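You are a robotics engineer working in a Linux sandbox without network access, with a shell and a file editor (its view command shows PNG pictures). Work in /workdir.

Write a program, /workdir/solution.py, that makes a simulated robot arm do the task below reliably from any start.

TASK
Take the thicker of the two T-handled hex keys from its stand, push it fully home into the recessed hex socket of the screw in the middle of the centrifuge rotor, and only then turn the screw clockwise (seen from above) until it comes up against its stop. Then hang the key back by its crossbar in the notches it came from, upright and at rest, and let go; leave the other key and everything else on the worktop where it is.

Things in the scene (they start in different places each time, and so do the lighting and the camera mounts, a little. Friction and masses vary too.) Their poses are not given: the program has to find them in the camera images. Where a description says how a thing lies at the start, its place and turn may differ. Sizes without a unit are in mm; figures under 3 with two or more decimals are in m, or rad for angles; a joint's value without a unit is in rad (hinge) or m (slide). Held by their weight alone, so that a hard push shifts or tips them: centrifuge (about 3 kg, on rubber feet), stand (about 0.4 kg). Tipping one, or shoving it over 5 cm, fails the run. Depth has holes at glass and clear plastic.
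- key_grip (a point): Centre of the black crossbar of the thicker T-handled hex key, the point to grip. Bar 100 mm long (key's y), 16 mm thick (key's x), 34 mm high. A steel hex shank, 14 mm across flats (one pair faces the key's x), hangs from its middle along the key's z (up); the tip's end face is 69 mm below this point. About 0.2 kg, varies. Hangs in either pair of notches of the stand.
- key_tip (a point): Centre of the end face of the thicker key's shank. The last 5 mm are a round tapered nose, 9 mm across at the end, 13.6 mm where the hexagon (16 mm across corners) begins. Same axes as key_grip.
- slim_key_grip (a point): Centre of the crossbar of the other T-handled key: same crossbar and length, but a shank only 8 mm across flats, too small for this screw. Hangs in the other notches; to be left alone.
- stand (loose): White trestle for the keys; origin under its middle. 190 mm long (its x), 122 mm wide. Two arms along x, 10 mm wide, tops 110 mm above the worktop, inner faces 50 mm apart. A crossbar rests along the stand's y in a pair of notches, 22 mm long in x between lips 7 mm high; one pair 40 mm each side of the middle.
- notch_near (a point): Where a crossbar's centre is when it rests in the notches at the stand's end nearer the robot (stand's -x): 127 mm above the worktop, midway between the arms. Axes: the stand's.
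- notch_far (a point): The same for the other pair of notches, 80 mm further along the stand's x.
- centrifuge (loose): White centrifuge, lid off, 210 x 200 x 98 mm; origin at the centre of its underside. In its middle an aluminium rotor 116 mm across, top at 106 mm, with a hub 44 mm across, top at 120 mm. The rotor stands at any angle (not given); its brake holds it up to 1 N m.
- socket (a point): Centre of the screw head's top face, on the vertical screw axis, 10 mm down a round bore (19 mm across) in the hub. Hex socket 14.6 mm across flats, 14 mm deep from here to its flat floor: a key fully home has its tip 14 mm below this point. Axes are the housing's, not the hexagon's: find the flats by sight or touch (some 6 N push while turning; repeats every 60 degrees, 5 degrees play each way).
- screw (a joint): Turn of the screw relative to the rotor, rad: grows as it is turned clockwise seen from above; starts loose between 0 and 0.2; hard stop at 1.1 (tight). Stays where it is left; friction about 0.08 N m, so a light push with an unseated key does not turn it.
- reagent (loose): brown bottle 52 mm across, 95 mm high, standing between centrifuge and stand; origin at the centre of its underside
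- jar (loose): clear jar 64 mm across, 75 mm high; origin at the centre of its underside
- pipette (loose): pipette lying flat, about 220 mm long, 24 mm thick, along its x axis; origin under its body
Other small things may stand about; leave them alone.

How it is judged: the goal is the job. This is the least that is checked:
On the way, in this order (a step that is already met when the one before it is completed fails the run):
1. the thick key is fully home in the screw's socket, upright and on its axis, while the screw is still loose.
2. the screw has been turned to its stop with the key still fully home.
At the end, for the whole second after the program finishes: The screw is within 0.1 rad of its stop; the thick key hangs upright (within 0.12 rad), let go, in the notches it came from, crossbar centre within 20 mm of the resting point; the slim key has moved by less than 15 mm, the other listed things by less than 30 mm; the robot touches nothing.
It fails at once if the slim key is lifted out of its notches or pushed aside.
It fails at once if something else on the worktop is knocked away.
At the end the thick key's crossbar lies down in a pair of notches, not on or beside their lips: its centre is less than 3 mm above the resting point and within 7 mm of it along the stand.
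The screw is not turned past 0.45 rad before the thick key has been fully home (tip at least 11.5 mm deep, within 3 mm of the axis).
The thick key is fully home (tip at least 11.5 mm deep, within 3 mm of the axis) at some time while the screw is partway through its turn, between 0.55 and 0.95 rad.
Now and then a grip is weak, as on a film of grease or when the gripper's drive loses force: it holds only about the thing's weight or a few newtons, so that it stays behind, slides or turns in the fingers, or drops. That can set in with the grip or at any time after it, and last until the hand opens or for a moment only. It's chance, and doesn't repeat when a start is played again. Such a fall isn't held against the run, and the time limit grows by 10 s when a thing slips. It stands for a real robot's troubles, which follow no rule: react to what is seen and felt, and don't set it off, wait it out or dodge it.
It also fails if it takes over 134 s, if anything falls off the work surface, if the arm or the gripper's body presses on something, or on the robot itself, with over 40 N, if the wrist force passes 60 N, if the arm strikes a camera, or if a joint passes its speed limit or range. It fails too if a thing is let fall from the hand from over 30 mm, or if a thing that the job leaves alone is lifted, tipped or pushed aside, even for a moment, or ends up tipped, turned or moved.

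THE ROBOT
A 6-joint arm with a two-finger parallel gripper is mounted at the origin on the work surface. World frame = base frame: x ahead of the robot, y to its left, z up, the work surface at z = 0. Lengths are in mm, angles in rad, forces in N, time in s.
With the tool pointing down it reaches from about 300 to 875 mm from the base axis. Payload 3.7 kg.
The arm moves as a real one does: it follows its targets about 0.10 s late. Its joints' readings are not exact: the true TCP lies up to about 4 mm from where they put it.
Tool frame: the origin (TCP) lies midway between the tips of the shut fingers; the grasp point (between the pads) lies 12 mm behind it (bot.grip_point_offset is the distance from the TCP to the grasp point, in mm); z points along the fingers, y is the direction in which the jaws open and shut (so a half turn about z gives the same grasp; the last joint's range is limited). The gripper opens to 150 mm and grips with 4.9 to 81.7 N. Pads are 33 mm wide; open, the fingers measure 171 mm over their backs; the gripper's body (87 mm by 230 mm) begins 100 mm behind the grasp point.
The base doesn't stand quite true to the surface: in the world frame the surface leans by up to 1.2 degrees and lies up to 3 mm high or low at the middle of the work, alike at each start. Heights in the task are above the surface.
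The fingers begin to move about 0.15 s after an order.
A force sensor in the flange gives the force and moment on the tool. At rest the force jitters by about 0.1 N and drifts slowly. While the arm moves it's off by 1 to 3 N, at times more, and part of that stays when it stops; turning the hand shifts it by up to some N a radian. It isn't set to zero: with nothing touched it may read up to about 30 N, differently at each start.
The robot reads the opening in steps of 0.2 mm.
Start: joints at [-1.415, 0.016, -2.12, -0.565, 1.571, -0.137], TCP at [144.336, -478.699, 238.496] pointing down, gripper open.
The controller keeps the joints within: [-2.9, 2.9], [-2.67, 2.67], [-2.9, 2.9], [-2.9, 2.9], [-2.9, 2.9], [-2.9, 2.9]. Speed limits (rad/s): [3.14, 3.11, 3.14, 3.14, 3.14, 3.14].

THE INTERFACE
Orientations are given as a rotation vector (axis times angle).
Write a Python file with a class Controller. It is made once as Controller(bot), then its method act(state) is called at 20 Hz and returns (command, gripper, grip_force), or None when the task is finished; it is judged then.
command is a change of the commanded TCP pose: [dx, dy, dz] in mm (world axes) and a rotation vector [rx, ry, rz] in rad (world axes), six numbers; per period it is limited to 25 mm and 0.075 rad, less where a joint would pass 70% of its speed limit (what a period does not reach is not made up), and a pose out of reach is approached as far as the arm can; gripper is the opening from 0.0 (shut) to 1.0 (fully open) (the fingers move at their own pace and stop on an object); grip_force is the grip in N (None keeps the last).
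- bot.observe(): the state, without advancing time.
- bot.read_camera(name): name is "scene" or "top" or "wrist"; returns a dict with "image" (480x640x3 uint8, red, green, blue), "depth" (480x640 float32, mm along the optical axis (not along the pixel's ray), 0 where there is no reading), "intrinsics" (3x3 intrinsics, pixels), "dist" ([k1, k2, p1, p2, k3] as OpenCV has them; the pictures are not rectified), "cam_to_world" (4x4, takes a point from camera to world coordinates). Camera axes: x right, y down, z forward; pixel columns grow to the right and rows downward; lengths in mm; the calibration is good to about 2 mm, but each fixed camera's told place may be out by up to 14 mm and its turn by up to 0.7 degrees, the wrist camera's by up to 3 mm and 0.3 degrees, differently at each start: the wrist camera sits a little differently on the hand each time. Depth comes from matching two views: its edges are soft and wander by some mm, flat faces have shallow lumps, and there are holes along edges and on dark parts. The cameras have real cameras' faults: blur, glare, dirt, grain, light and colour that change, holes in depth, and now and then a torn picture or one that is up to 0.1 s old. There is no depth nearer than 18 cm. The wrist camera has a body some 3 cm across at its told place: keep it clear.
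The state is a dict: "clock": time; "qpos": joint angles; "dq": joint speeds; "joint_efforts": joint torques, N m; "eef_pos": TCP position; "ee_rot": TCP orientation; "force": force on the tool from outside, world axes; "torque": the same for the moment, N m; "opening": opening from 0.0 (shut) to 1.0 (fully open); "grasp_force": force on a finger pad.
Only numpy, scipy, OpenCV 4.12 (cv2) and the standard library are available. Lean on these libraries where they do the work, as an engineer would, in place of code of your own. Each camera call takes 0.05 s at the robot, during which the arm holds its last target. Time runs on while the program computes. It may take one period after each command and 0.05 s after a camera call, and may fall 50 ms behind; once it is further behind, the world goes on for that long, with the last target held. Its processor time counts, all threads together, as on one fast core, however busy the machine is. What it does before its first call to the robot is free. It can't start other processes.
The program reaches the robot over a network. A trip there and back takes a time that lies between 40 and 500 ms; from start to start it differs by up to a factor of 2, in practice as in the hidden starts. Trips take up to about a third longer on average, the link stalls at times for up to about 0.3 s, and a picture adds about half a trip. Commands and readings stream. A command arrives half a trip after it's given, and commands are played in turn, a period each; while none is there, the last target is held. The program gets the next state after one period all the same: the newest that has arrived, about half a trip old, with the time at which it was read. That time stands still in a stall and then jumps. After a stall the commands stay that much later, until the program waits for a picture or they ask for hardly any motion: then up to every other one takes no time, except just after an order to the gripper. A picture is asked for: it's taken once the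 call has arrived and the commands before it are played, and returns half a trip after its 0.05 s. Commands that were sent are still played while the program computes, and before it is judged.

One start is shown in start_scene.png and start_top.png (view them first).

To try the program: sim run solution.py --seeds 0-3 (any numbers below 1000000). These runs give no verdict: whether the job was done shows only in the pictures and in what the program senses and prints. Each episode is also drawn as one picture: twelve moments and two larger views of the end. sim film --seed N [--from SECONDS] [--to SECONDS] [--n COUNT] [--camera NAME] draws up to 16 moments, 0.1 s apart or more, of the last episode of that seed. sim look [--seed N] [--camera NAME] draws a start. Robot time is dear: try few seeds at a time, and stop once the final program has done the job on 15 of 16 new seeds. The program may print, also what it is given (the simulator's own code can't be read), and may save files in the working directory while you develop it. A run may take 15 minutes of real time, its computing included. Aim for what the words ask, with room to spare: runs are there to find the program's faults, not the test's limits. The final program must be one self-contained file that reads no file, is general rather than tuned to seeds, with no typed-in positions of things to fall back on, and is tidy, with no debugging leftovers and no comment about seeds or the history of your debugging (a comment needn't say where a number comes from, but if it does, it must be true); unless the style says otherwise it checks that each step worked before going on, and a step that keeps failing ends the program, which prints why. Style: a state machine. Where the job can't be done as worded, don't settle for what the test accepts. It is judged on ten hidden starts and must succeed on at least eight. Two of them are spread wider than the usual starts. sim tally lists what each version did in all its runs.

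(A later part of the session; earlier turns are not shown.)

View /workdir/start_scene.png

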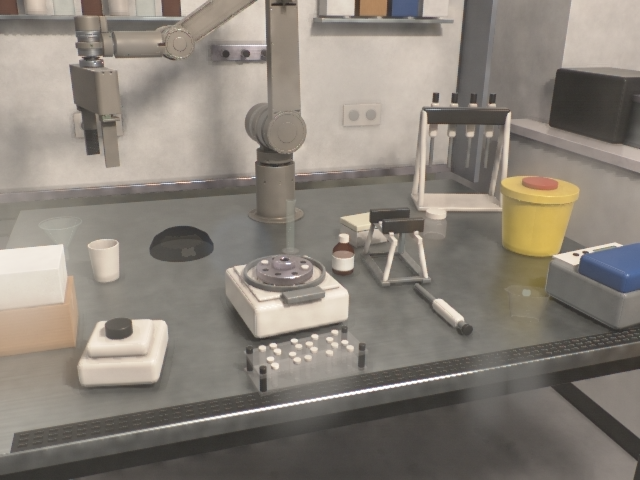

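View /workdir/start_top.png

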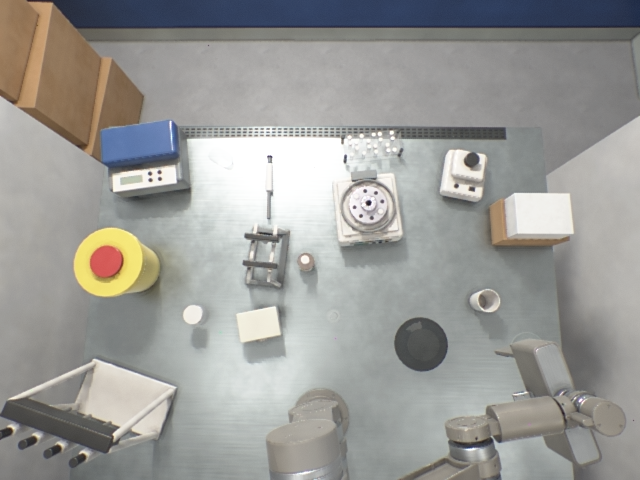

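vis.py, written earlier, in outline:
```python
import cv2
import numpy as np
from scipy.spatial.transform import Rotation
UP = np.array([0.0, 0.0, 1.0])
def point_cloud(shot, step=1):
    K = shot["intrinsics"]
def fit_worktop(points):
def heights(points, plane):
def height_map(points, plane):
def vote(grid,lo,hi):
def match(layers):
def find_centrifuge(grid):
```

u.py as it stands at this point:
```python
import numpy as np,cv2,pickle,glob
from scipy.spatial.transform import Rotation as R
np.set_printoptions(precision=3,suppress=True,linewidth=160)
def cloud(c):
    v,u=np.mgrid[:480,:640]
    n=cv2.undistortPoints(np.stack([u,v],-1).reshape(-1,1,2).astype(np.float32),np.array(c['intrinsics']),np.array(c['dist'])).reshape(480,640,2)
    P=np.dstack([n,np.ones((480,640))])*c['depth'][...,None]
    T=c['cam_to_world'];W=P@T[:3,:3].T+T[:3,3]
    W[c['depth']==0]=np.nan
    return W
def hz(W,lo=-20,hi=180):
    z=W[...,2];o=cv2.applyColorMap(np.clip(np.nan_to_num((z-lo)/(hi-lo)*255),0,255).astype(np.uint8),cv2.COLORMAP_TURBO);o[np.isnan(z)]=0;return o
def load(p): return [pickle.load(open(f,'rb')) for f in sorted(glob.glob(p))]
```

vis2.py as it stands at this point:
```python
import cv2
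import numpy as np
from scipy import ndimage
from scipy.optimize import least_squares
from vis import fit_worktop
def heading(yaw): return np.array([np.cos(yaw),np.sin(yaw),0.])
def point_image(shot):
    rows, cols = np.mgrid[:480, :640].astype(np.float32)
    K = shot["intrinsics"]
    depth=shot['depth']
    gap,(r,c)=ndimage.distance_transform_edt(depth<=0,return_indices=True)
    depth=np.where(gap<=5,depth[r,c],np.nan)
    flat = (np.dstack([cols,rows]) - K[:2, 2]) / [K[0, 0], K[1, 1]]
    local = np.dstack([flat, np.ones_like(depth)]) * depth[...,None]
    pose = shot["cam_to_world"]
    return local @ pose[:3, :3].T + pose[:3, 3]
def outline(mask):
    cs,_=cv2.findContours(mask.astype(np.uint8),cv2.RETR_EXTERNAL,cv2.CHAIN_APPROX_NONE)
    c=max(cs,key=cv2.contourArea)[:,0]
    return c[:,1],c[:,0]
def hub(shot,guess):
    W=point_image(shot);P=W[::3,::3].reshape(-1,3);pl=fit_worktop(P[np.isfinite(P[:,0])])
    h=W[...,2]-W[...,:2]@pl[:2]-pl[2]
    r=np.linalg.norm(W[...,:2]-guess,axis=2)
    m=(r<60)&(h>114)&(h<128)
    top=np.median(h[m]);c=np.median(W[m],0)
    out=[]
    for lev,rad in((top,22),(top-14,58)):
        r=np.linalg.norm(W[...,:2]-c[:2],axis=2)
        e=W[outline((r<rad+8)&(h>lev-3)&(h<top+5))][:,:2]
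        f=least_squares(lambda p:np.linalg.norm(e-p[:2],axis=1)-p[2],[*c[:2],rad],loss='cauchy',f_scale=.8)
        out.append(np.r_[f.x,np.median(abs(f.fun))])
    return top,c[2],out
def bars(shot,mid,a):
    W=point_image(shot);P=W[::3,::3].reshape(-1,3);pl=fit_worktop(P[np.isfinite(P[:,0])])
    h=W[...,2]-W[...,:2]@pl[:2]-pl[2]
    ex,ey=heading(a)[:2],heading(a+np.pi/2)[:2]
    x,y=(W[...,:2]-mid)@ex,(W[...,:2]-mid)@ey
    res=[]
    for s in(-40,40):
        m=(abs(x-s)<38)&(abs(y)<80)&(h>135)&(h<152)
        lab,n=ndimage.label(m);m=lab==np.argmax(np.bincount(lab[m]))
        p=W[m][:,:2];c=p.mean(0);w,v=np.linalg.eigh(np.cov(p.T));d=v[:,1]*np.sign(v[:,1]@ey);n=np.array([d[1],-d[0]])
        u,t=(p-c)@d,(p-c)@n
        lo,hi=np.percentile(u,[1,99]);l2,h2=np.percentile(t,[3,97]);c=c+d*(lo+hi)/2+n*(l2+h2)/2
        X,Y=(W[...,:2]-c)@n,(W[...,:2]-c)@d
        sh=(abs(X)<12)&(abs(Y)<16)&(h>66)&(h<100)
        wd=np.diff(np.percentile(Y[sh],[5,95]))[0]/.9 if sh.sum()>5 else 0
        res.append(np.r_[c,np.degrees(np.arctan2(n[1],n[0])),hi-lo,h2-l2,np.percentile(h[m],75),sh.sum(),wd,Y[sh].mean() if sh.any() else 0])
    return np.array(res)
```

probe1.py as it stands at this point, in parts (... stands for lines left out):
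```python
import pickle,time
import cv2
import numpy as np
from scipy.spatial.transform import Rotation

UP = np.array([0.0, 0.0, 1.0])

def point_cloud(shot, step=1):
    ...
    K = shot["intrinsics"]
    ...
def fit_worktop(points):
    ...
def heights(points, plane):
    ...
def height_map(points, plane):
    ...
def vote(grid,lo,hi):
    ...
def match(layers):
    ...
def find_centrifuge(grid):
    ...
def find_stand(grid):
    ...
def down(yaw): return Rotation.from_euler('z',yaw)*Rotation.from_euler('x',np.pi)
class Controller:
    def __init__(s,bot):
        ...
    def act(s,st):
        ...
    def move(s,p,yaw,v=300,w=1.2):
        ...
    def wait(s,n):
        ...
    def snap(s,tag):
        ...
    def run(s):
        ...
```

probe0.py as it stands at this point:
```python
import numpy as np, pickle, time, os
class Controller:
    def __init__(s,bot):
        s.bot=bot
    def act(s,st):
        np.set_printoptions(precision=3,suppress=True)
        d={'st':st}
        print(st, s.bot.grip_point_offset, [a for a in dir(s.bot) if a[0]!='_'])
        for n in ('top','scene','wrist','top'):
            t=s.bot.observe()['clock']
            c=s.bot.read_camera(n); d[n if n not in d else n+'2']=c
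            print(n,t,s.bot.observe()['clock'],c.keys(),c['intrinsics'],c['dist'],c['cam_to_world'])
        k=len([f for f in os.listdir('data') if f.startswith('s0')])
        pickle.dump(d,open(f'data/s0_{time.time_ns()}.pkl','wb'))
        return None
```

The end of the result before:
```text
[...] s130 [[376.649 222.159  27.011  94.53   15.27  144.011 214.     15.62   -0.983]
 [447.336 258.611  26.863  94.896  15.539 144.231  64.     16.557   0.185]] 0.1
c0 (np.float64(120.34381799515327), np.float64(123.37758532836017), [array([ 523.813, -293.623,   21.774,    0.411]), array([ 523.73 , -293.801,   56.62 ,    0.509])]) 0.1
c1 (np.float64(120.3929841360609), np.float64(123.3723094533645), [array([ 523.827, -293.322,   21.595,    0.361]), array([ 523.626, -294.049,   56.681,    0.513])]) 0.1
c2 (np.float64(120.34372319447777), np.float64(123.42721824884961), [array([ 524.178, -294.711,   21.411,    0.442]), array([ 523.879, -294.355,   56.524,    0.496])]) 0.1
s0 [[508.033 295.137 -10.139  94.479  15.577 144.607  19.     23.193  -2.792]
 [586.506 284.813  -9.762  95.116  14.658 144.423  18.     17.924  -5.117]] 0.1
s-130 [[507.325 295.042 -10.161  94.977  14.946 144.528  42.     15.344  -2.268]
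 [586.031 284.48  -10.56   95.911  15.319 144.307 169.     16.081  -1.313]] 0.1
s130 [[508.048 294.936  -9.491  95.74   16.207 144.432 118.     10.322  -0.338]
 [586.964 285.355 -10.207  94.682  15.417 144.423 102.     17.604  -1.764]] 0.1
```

```bash
cd /workdir; python3 - <<'E'
v=open('vis.py').read();v2=open('vis2.py').read().replace('from vis import fit_worktop\n','')
s='import pickle,time\n'+v+v2+'''
class Controller:
    def __init__(s,bot):
        s.bot=bot; s.g=s.run(); s.log=[]; s.shots=[]; s.open=1.0; s.tilt=Rotation.identity(); s.tag=''
    def down(s,yaw): return s.tilt*Rotation.from_euler('z',yaw)*Rotation.from_euler('x',np.pi)
    def act(s,st):
        s.st=st
        c=next(s.g,None)
        if c is None:
            pickle.dump((s.shots,s.log,s.info),open(f'data/p2_{time.time_ns()}.pkl','wb'));return None
        s.log.append((st,s.p.copy(),s.yaw,s.tag))
        return c,s.open,40.
    def to(s,q,yaw):
        r=s.down(yaw);c=np.r_[q-s.p,(r*s.r.inv()).as_rotvec()];s.p,s.r,s.yaw=q,r,yaw
        yield c
    def move(s,p,yaw,v=300,w=1.4):
        p0,y0=s.p.copy(),s.yaw
        d=np.linalg.norm(p-p0);T=max(1.5*d/v,1.5*abs(yaw-y0)/w,(6*d/700)**.5,.3);n=int(T*20)+1
        for i in range(1,n+1):
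            u=i/n;u=u*u*(3-2*u)
            yield from s.to(p0+(p-p0)*u,y0+(yaw-y0)*u)
    def wait(s,n):
        for _ in range(n): yield np.zeros(6)
    def sync(s):
        yield from s.wait(16)
        s.p=np.array(s.st['eef_pos']);s.r=Rotation.from_rotvec(s.st['ee_rot'])
    def snap(s,tag):
        yield from s.wait(8)
        c=s.bot.read_camera('wrist');yield from s.wait(1)
        s.shots.append((tag,c,s.st));return c
    def run(s):
        s.p=np.array(s.st['eef_pos']);s.r=Rotation.from_rotvec(s.st['ee_rot']);m=s.r.as_matrix();s.yaw=np.arctan2(m[1,0],m[0,0])
        P=point_cloud(s.bot.read_camera('top'));P=P[np.all((P[:,:2]>LO)&(P[:,:2]<HI),1)];pl=fit_worktop(P);g=height_map(P,pl);_,c=find_centrifuge(g);_,t,a=find_stand(g)
        s.info=(c,t,a);az=np.arctan2(c[1],c[0])
        yield from s.move(np.r_[c,200],az-np.pi/2)
        yield from s.sync()
        H=[];N=[]
        for y in(az-np.pi/2,az+np.pi/2):
            yield from s.move(np.r_[c,160],y)
            sh=yield from s.snap('c');top,z,o=hub(sh,c);H.append((o[0][:2]+o[1][:2])/2);N.append(fit_worktop(point_cloud(sh,3)))
        hc=np.r_[(H[0]+H[1])/2,z];err=Rotation.from_euler('z',-y).apply(np.r_[(H[1]-H[0])/2,0]);pl=np.mean(N,0);up=np.r_[-pl[:2],1];up/=np.linalg.norm(up)
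        s.tilt=Rotation.from_rotvec(np.cross(UP,up));print(hc,err,up)
        y=a+np.pi/2
        yield from s.move(np.r_[s.p[:2],185],y)
        yield from s.move(np.r_[t,185]-73*heading(y)-170*heading(a),y)
        sh=yield from s.snap('s');B=bars(sh,t,a);print(B.round(1))
        k=int(B[1,7]>13.5);a=np.radians(B[:,2].mean());y=a+np.pi/2;t=B[:,:2].mean(0)
        yield from s.move(np.r_[B[k,:2],185],y)
        b=[]
        for i in range(3):
            sh=yield from s.snap('b');b.append(bars(sh,t,a)[k]);print(b[-1].round(2))
        b=np.mean(b,0);pl=fit_worktop(point_cloud(sh,3))
        g=np.r_[b[:2],b[5]+pl@np.r_[b[:2],1]]-Rotation.from_euler('z',y).apply(err)-28.5*up;y=np.radians(b[2])+np.pi/2
        s.open=.3;yield from s.move(g+50*up,y);yield from s.wait(15)
        yield from s.move(g,y,v=100);yield from s.wait(10)
        s.tag='close';s.open=0;yield from s.wait(30)
        s.tag='lift';yield from s.move(g+15*up,y,v=50);yield from s.wait(15)
        yield from s.move(g+115*up,y,v=150)
        yield from s.snap('h')
        s.tag='carry';y=az+.5
        yield from s.move(hc+110*up,y,v=200)
        yield from s.move(hc+60.5*up,y,v=100)
        yield from s.snap('h')
        yield from s.wait(5);f0=s.st['force'];s.tag='down'
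        while (s.st['force']-f0)[2]<5 and (s.p-hc)@up>32:
            if np.linalg.norm((s.st['force']-f0)[:2])>20:break
            yield from s.to(s.p-up*(.25 if (s.p-hc)@up>50 else .08),y)
        s.tag='hold';yield from s.wait(20)
        s.tag='search';f1=(s.st['force']-f0)[2];y0=y
        while (s.st['force']-f0)[2]>f1*.4 and y<y0+1.2:
            y+=.008;yield from s.to(s.p,y)
        s.tag='hold2';yield from s.wait(20)
        s.tag='down2'
        while (s.st['force']-f0)[2]<8 and (s.p-hc)@up>30:
            yield from s.to(s.p-up*.1,y)
        s.tag='hold3';yield from s.wait(20);t0=s.st['torque'];y0=y
        s.tag='turn'
        while (s.st['torque']-t0)[2]<.35 and y>y0-1.5:
            y-=.02 if y>y0-.8 else .006;yield from s.to(s.p,y)
        s.tag='hold4';yield from s.wait(20)
        s.tag='back'
        for i in range(25):
            y+=.004;yield from s.to(s.p,y)
        yield from s.wait(10)
        s.tag='out';yield from s.move(hc+65*up,y,v=30);yield from s.snap('h')
'''
open('probe2.py','w').write(s)
E
sim run probe2.py --seeds 1-2
cat > plot.py <<'E'
from u import *
def plot(series,t,tags,fn,W=1800,H=170):
    ims=[]
    for name,ys in series:
        im=np.full((H,W,3),255,np.uint8);Y=np.array(ys,float).reshape(len(t),-1);lo,hi=np.nanmin(Y),np.nanmax(Y)+1e-6
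        X=((t-t[0])/(t[-1]-t[0])*(W-70)+65).astype(int)
        for i in range(1,len(t)):
            if tags[i]!=tags[i-1]:cv2.line(im,(X[i],0),(X[i],H),(200,200,200));cv2.putText(im,str(tags[i])[:9] if not ims else '%.1f'%t[i],(X[i],22+10*(i%3)),0,.38,(0,0,0))
        for v in np.linspace(lo,hi,5):
            y=int(H-8-(v-lo)/(hi-lo)*(H-22));cv2.line(im,(60,y),(W,y),(230,230,230));cv2.putText(im,'%.2f'%v,(0,y+4),0,.4,(0,0,0))
        for j in range(Y.shape[1]):cv2.polylines(im,[np.c_[X,(H-8-(Y[:,j]-lo)/(hi-lo)*(H-22))].astype(np.int32)],0,[(0,0,220),(0,150,0),(220,0,0)][j%3])
        cv2.putText(im,name,(70,11),0,.45,(150,0,150));ims.append(im)
    cv2.imwrite(fn,np.vstack(ims))
E
python3 -c "
from plot import *
for j,(S,L,I) in enumerate(load('data/p2*')):
    L=[l for l in L if l[3]];g=lambda k:np.array([l[0][k] for l in L]);t=np.arange(len(L))/20;P=np.array([l[1] for l in L]);tags=[l[3] for l in L]
    yaw=np.array([np.arctan2(*R.from_rotvec(r).as_matrix()[1::-1,0]) for r in g('ee_rot')]);Y=np.array([l[2] for l in L])
    i=tags.index('down')
    plot([('F',g('force')-g('force')[i]),('T',g('torque')-g('torque')[i]),('z',np.clip(np.c_[P[:,2],g('eef_pos')[:,2]],150,185)),('perr',np.clip(g('eef_pos')-P,-2,2)),('yaw',np.c_[Y,yaw]),('yawerr',np.clip(yaw-Y,-.06,.06)),('open',np.clip(g('opening')*150,14,19)),('gf',g('grasp_force'))],t,tags,f'm{j}.png')
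    cv2.imwrite(f'h{j}.png',np.hstack([np.vstack([cv2.normalize(c['image'][150:340,220:420,::-1],None,0,255,cv2.NORM_MINMAX),cv2.applyColorMap(np.clip((c['depth'][150:340,220:420]-170)*4,0,255).astype(np.uint8),20)]) for t,c,st in S if t in 'h']).repeat(2,0).repeat(2,1))
"
```

View /workdir/m0.png

View /workdir/m1.png

View /workdir/h0.png

```text
seed 1: ran (62.14 s, 0.29 s of it while the program computed)
  peaks (forces smoothed over 0.04 s; joint_speed as a share of its limit): {'wrist_N': 22.81, 'joint_speed': 0.44}
  printed:
    [ 508.04743875 -121.27015507  122.35431137] [-1.38525192  1.80957931  0.        ] [0.00975525 0.00671113 0.9999299 ]
    [[ 5.305e+02  2.030e+02  5.000e-01  9.420e+01  1.530e+01  1.440e+02
       7.100e+01  1.110e+01 -1.600e+00]
     [ 6.111e+02  2.002e+02  4.000e-01  9.460e+01  1.730e+01  1.437e+02
       1.930e+02  1.650e+01  1.000e-01]]
    [611.46 200.98   0.62  97.36  14.14 143.89   4.     0.    11.58]
    [ 6.1177e+02  2.0172e+02 -2.7000e-01  9.5630e+01  1.3200e+01  1.4393e+02
      0.0000e+00  0.0000e+00  0.0000e+00]
    [611.59 201.3    0.67  95.56  13.32 143.97   0.     0.     0.  ]
seed 2: ran (64.99 s, 0.32 s of it while the program computed)
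  peaks (forces smoothed over 0.04 s; joint_speed as a share of its limit): {'wrist_N': 19.48, 'joint_speed': 0.44}
  printed:
    [ 521.99631582 -265.4850772   121.83305909] [-2.32055946 -0.84823573  0.        ] [0.00943011 0.00552617 0.99994027]
    [[ 3.756e+02  2.214e+02  2.720e+01  9.550e+01  1.570e+01  1.441e+02
       9.300e+01  1.800e+01 -7.000e-01]
     [ 4.469e+02  2.574e+02  2.720e+01  9.490e+01  1.680e+01  1.441e+02
       1.010e+02  9.000e+00 -4.000e-01]]
    [376.82 219.76  26.72 101.01  13.43 144.19   0.     0.     0.  ]
    [376.63 220.34  27.05 100.17  13.88 144.2    2.     0.    -1.54]
    [376.47 220.89  26.53  98.52  13.4  144.26   3.     0.    10.5 ]
seed 1 drawn, picture: /workdir/pics/film_13_1.png
seed 2 drawn, picture: /workdir/pics/film_13_2.png
2 run
```

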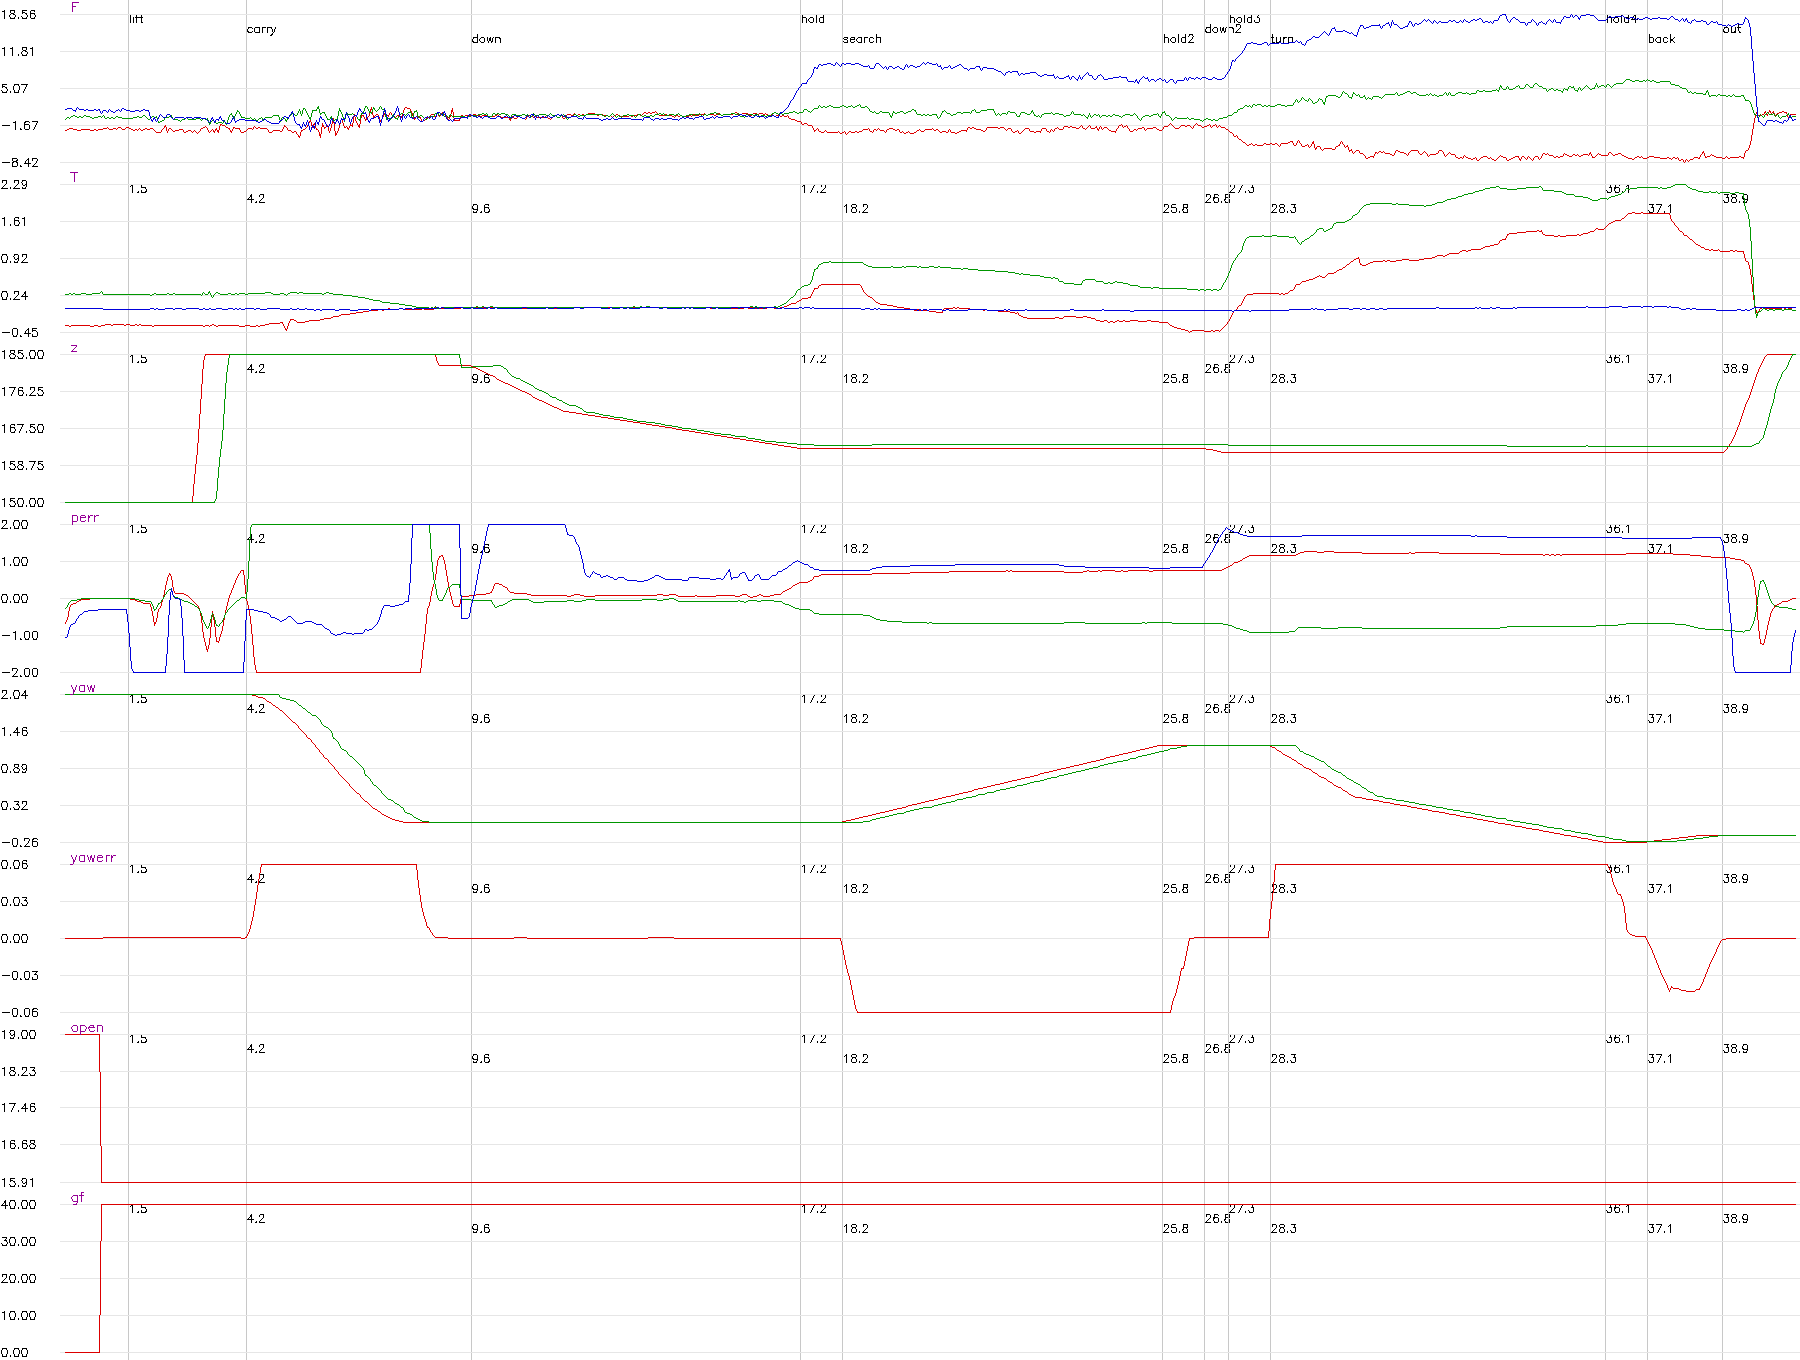

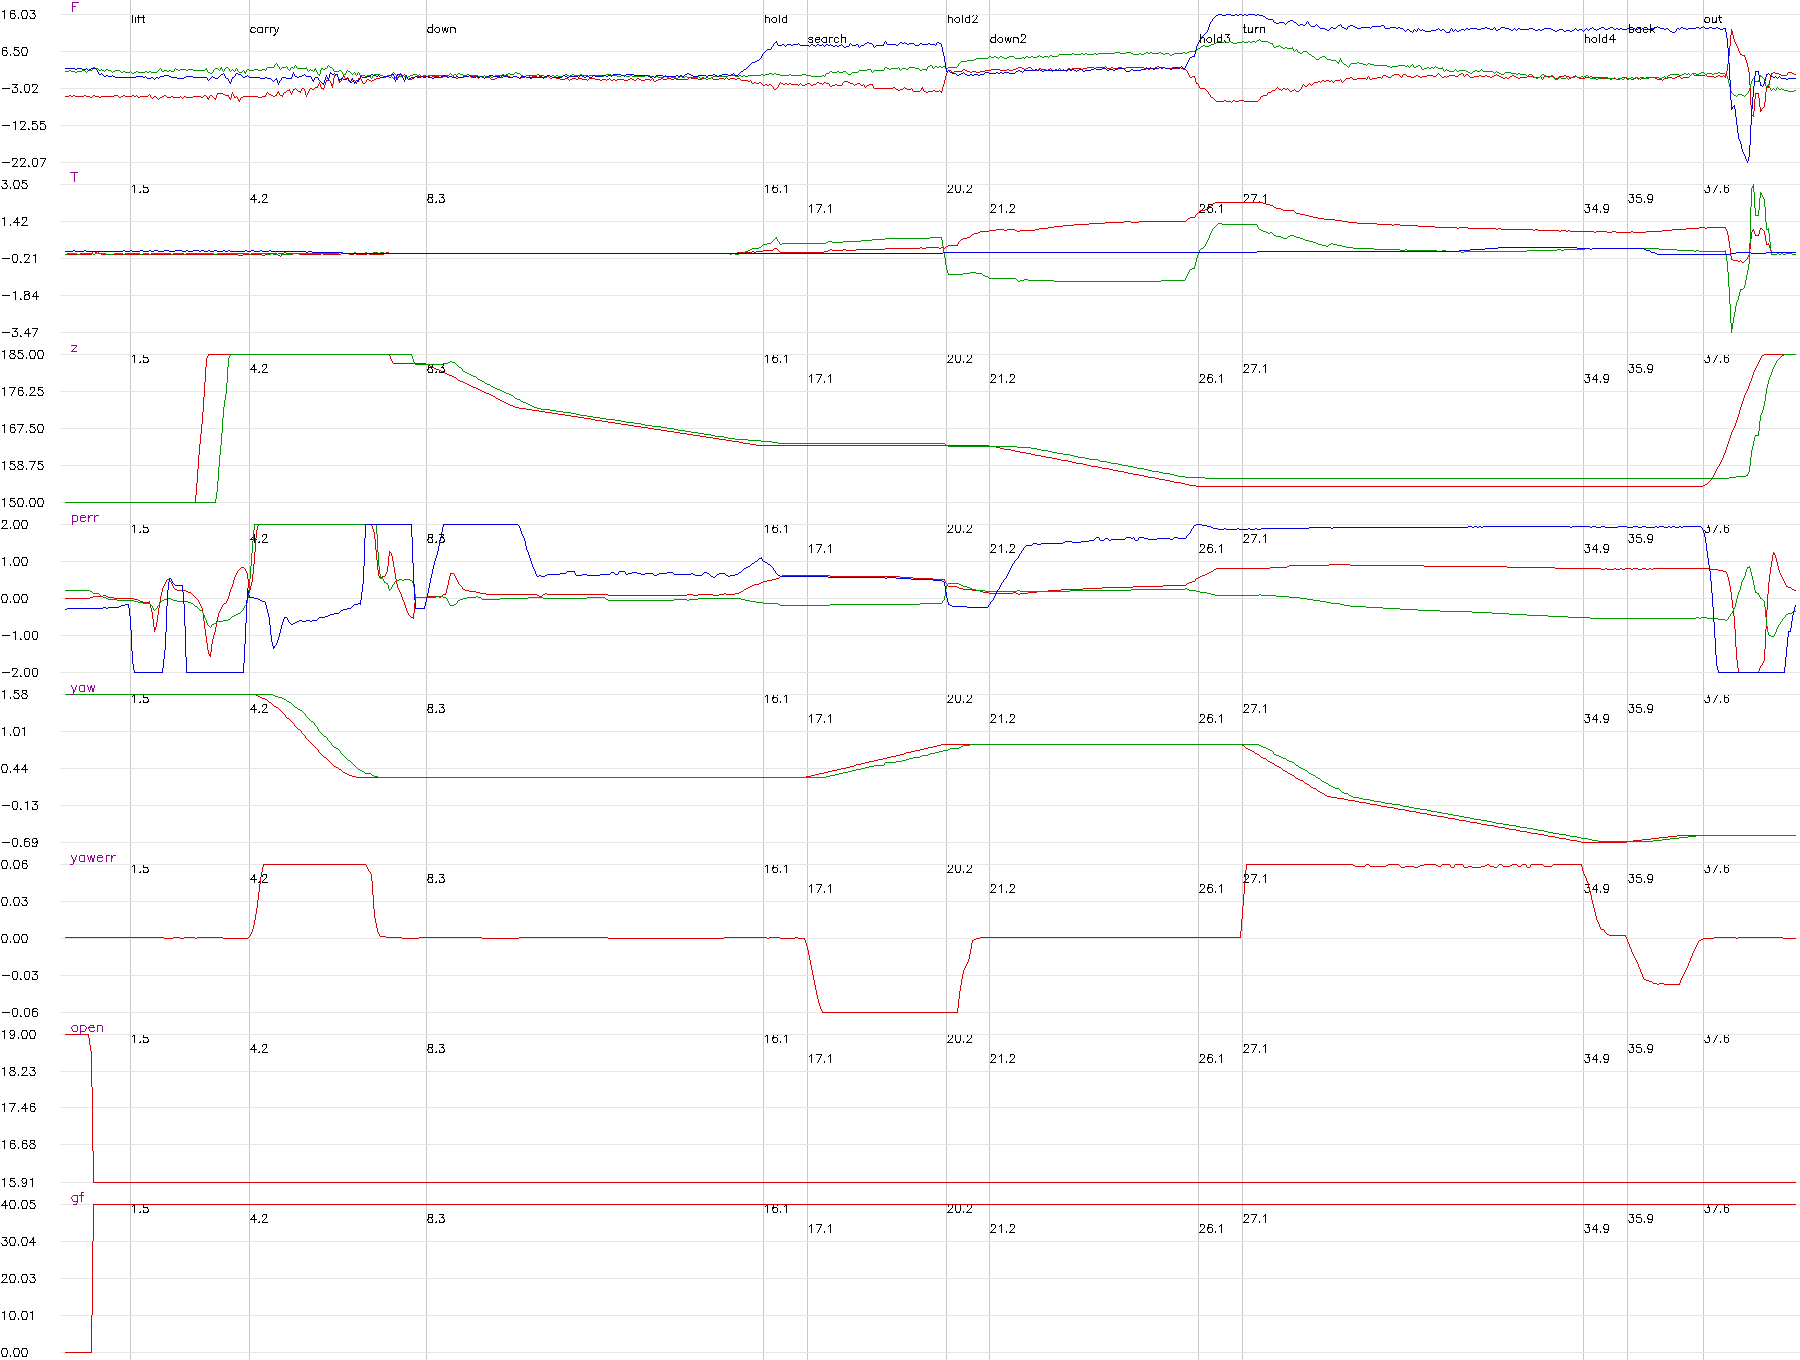

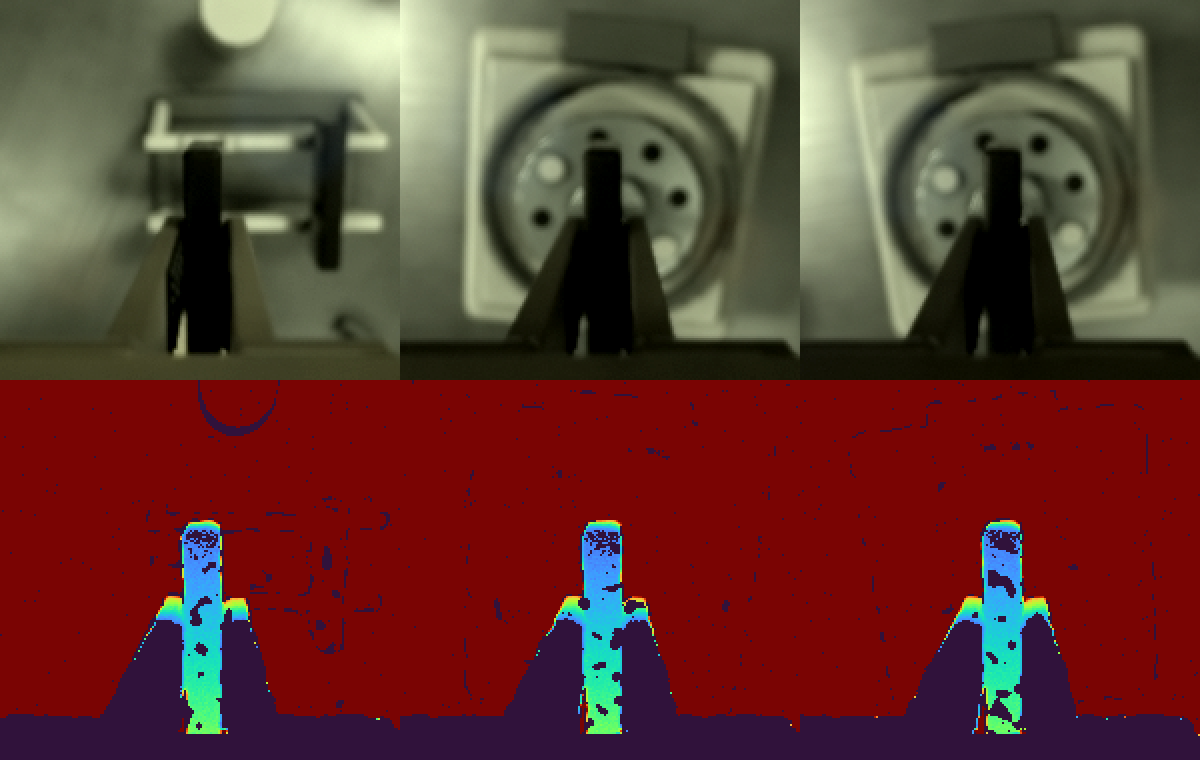

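```bash
cd /workdir; python3 -c "
from plot import *
out=[]
for j,(S,L,I) in enumerate(load('data/p2*')):
    tags=[l[3] for l in L];L=L[tags.index('down')+100:];g=lambda k:np.array([l[0][k] for l in L]);t=np.arange(len(L))/20;P=np.array([l[1] for l in L]);tags=[l[3] for l in L]
    yaw=np.array([np.arctan2(*R.from_rotvec(r).as_matrix()[1::-1,0]) for r in g('ee_rot')]);Y=np.array([l[2] for l in L])
    T=g('torque')-g('torque')[:20].mean(0);F=g('force')-g('force')[:20].mean(0)
    ax=np.array([R.from_rotvec(r).as_matrix()[:,2] for r in g('ee_rot')])
    plot([('Tz, about tool',np.c_[T[:,2],-(T*ax).sum(1)]),('J6',g('joint_efforts')[:,5]),('F',np.clip(F,-10,20)),('z',np.clip(g('eef_pos')[:,2],150,166)),('yaw',yaw)],t,tags,f'm{j}.png',H=160)
    print(np.linalg.lstsq(np.c_[F[:,1],np.ones(len(F))],T[:,0],rcond=None)[0])
cv2.imwrite('m.png',np.vstack([cv2.imread(f'm{j}.png') for j in(0,1)]))
"
```

View /workdir/m.png

View /workdir/pics/film_13_1.png

```text
[ 0.295 -0.106]
[0.161 0.497]
```

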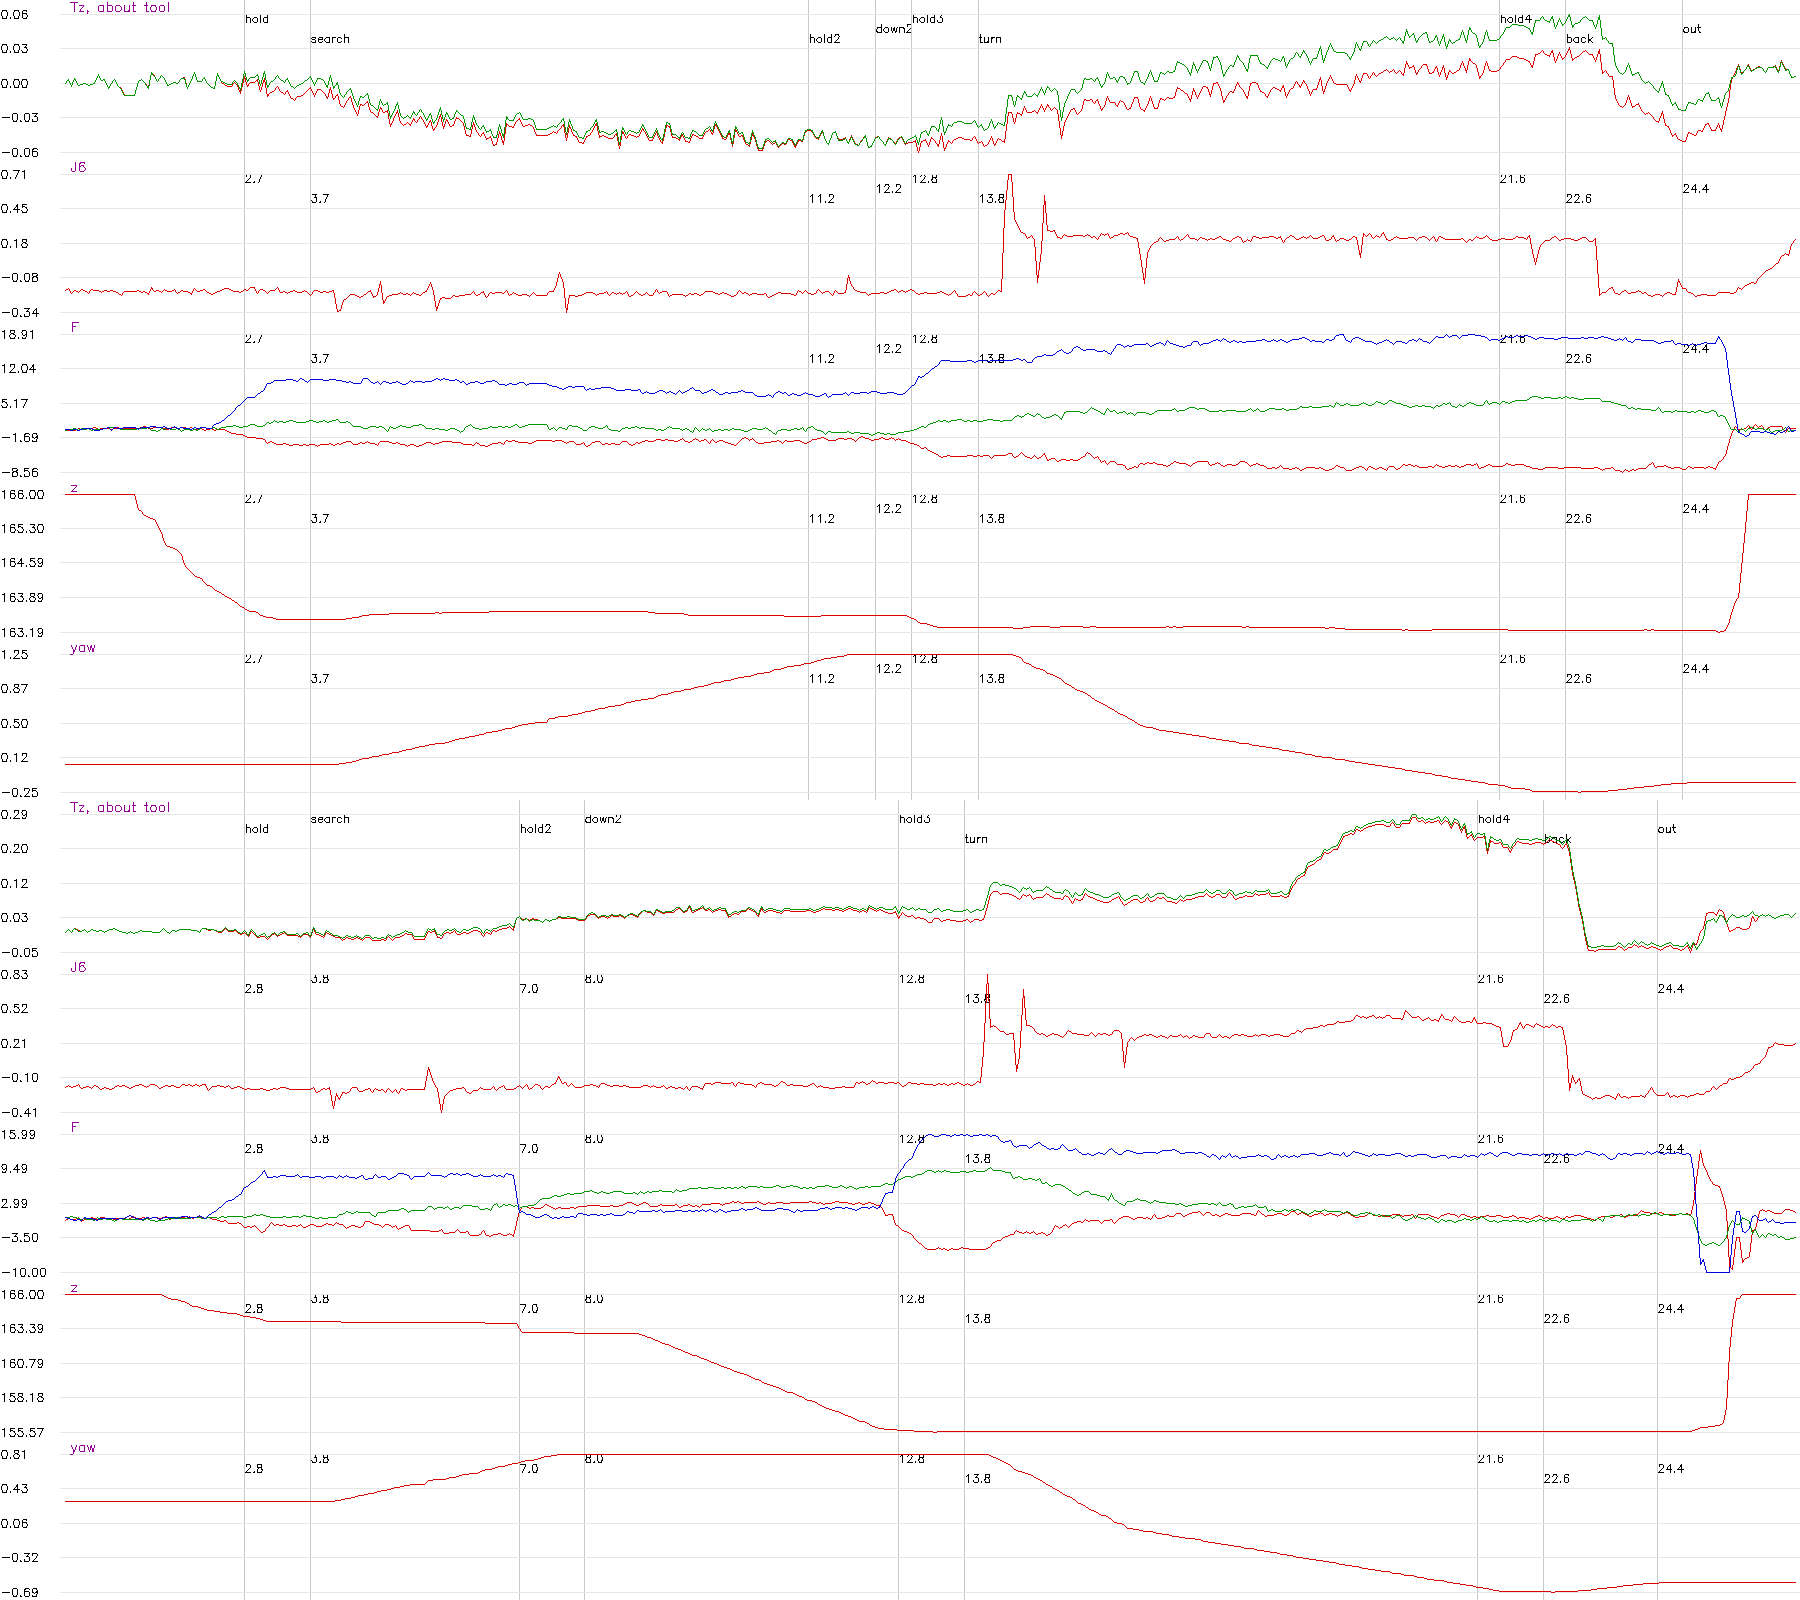

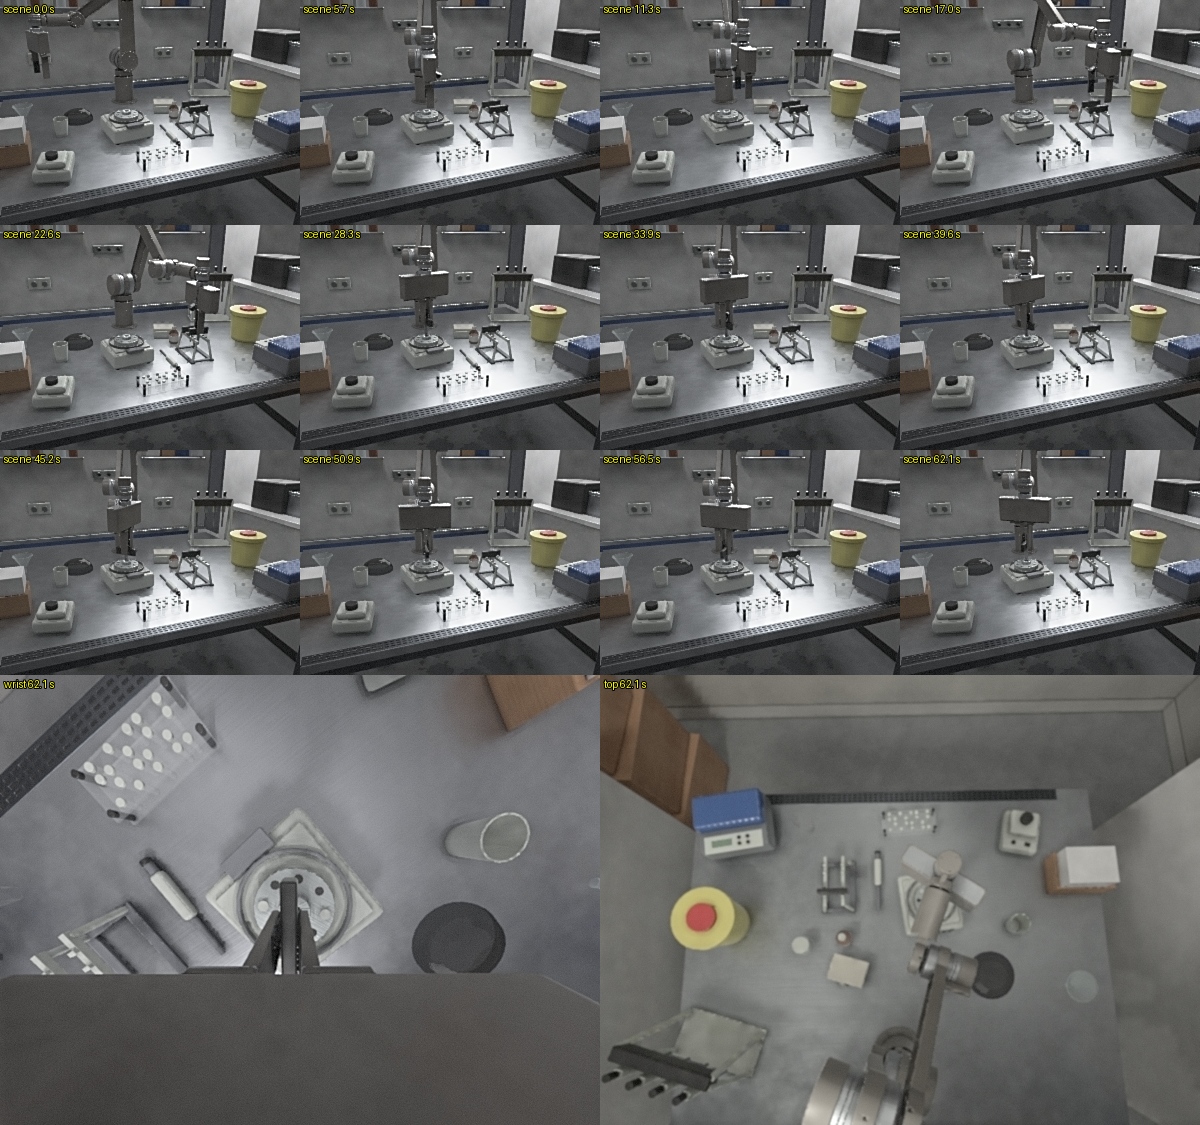

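```bash
cd /workdir; python3 -c "
from u import *
rows=[]
for j,(S,L,I) in enumerate(load('data/p2*')):
    row=[]
    for t,c,st in [S[1],S[-2],S[-1]]:
        y,x=np.mgrid[130:-130:-.5,-130:130:.5]
        hc=[(522,-265.5),(508,-121.3)][j]
        p=np.dstack([x+hc[0],y+hc[1],x*0+108,x*0+1])@np.linalg.inv(c['cam_to_world']).T
        uv=(p[...,:3]/p[...,2:3])@c['intrinsics'].T
        row.append(cv2.normalize(cv2.remap(c['image'][...,::-1].copy(),uv[...,0].astype('f4'),uv[...,1].astype('f4'),1),None,0,400,cv2.NORM_MINMAX))
    rows.append(np.hstack(row))
cv2.imwrite('m.png',np.vstack(rows))
"
```

View /workdir/m.png

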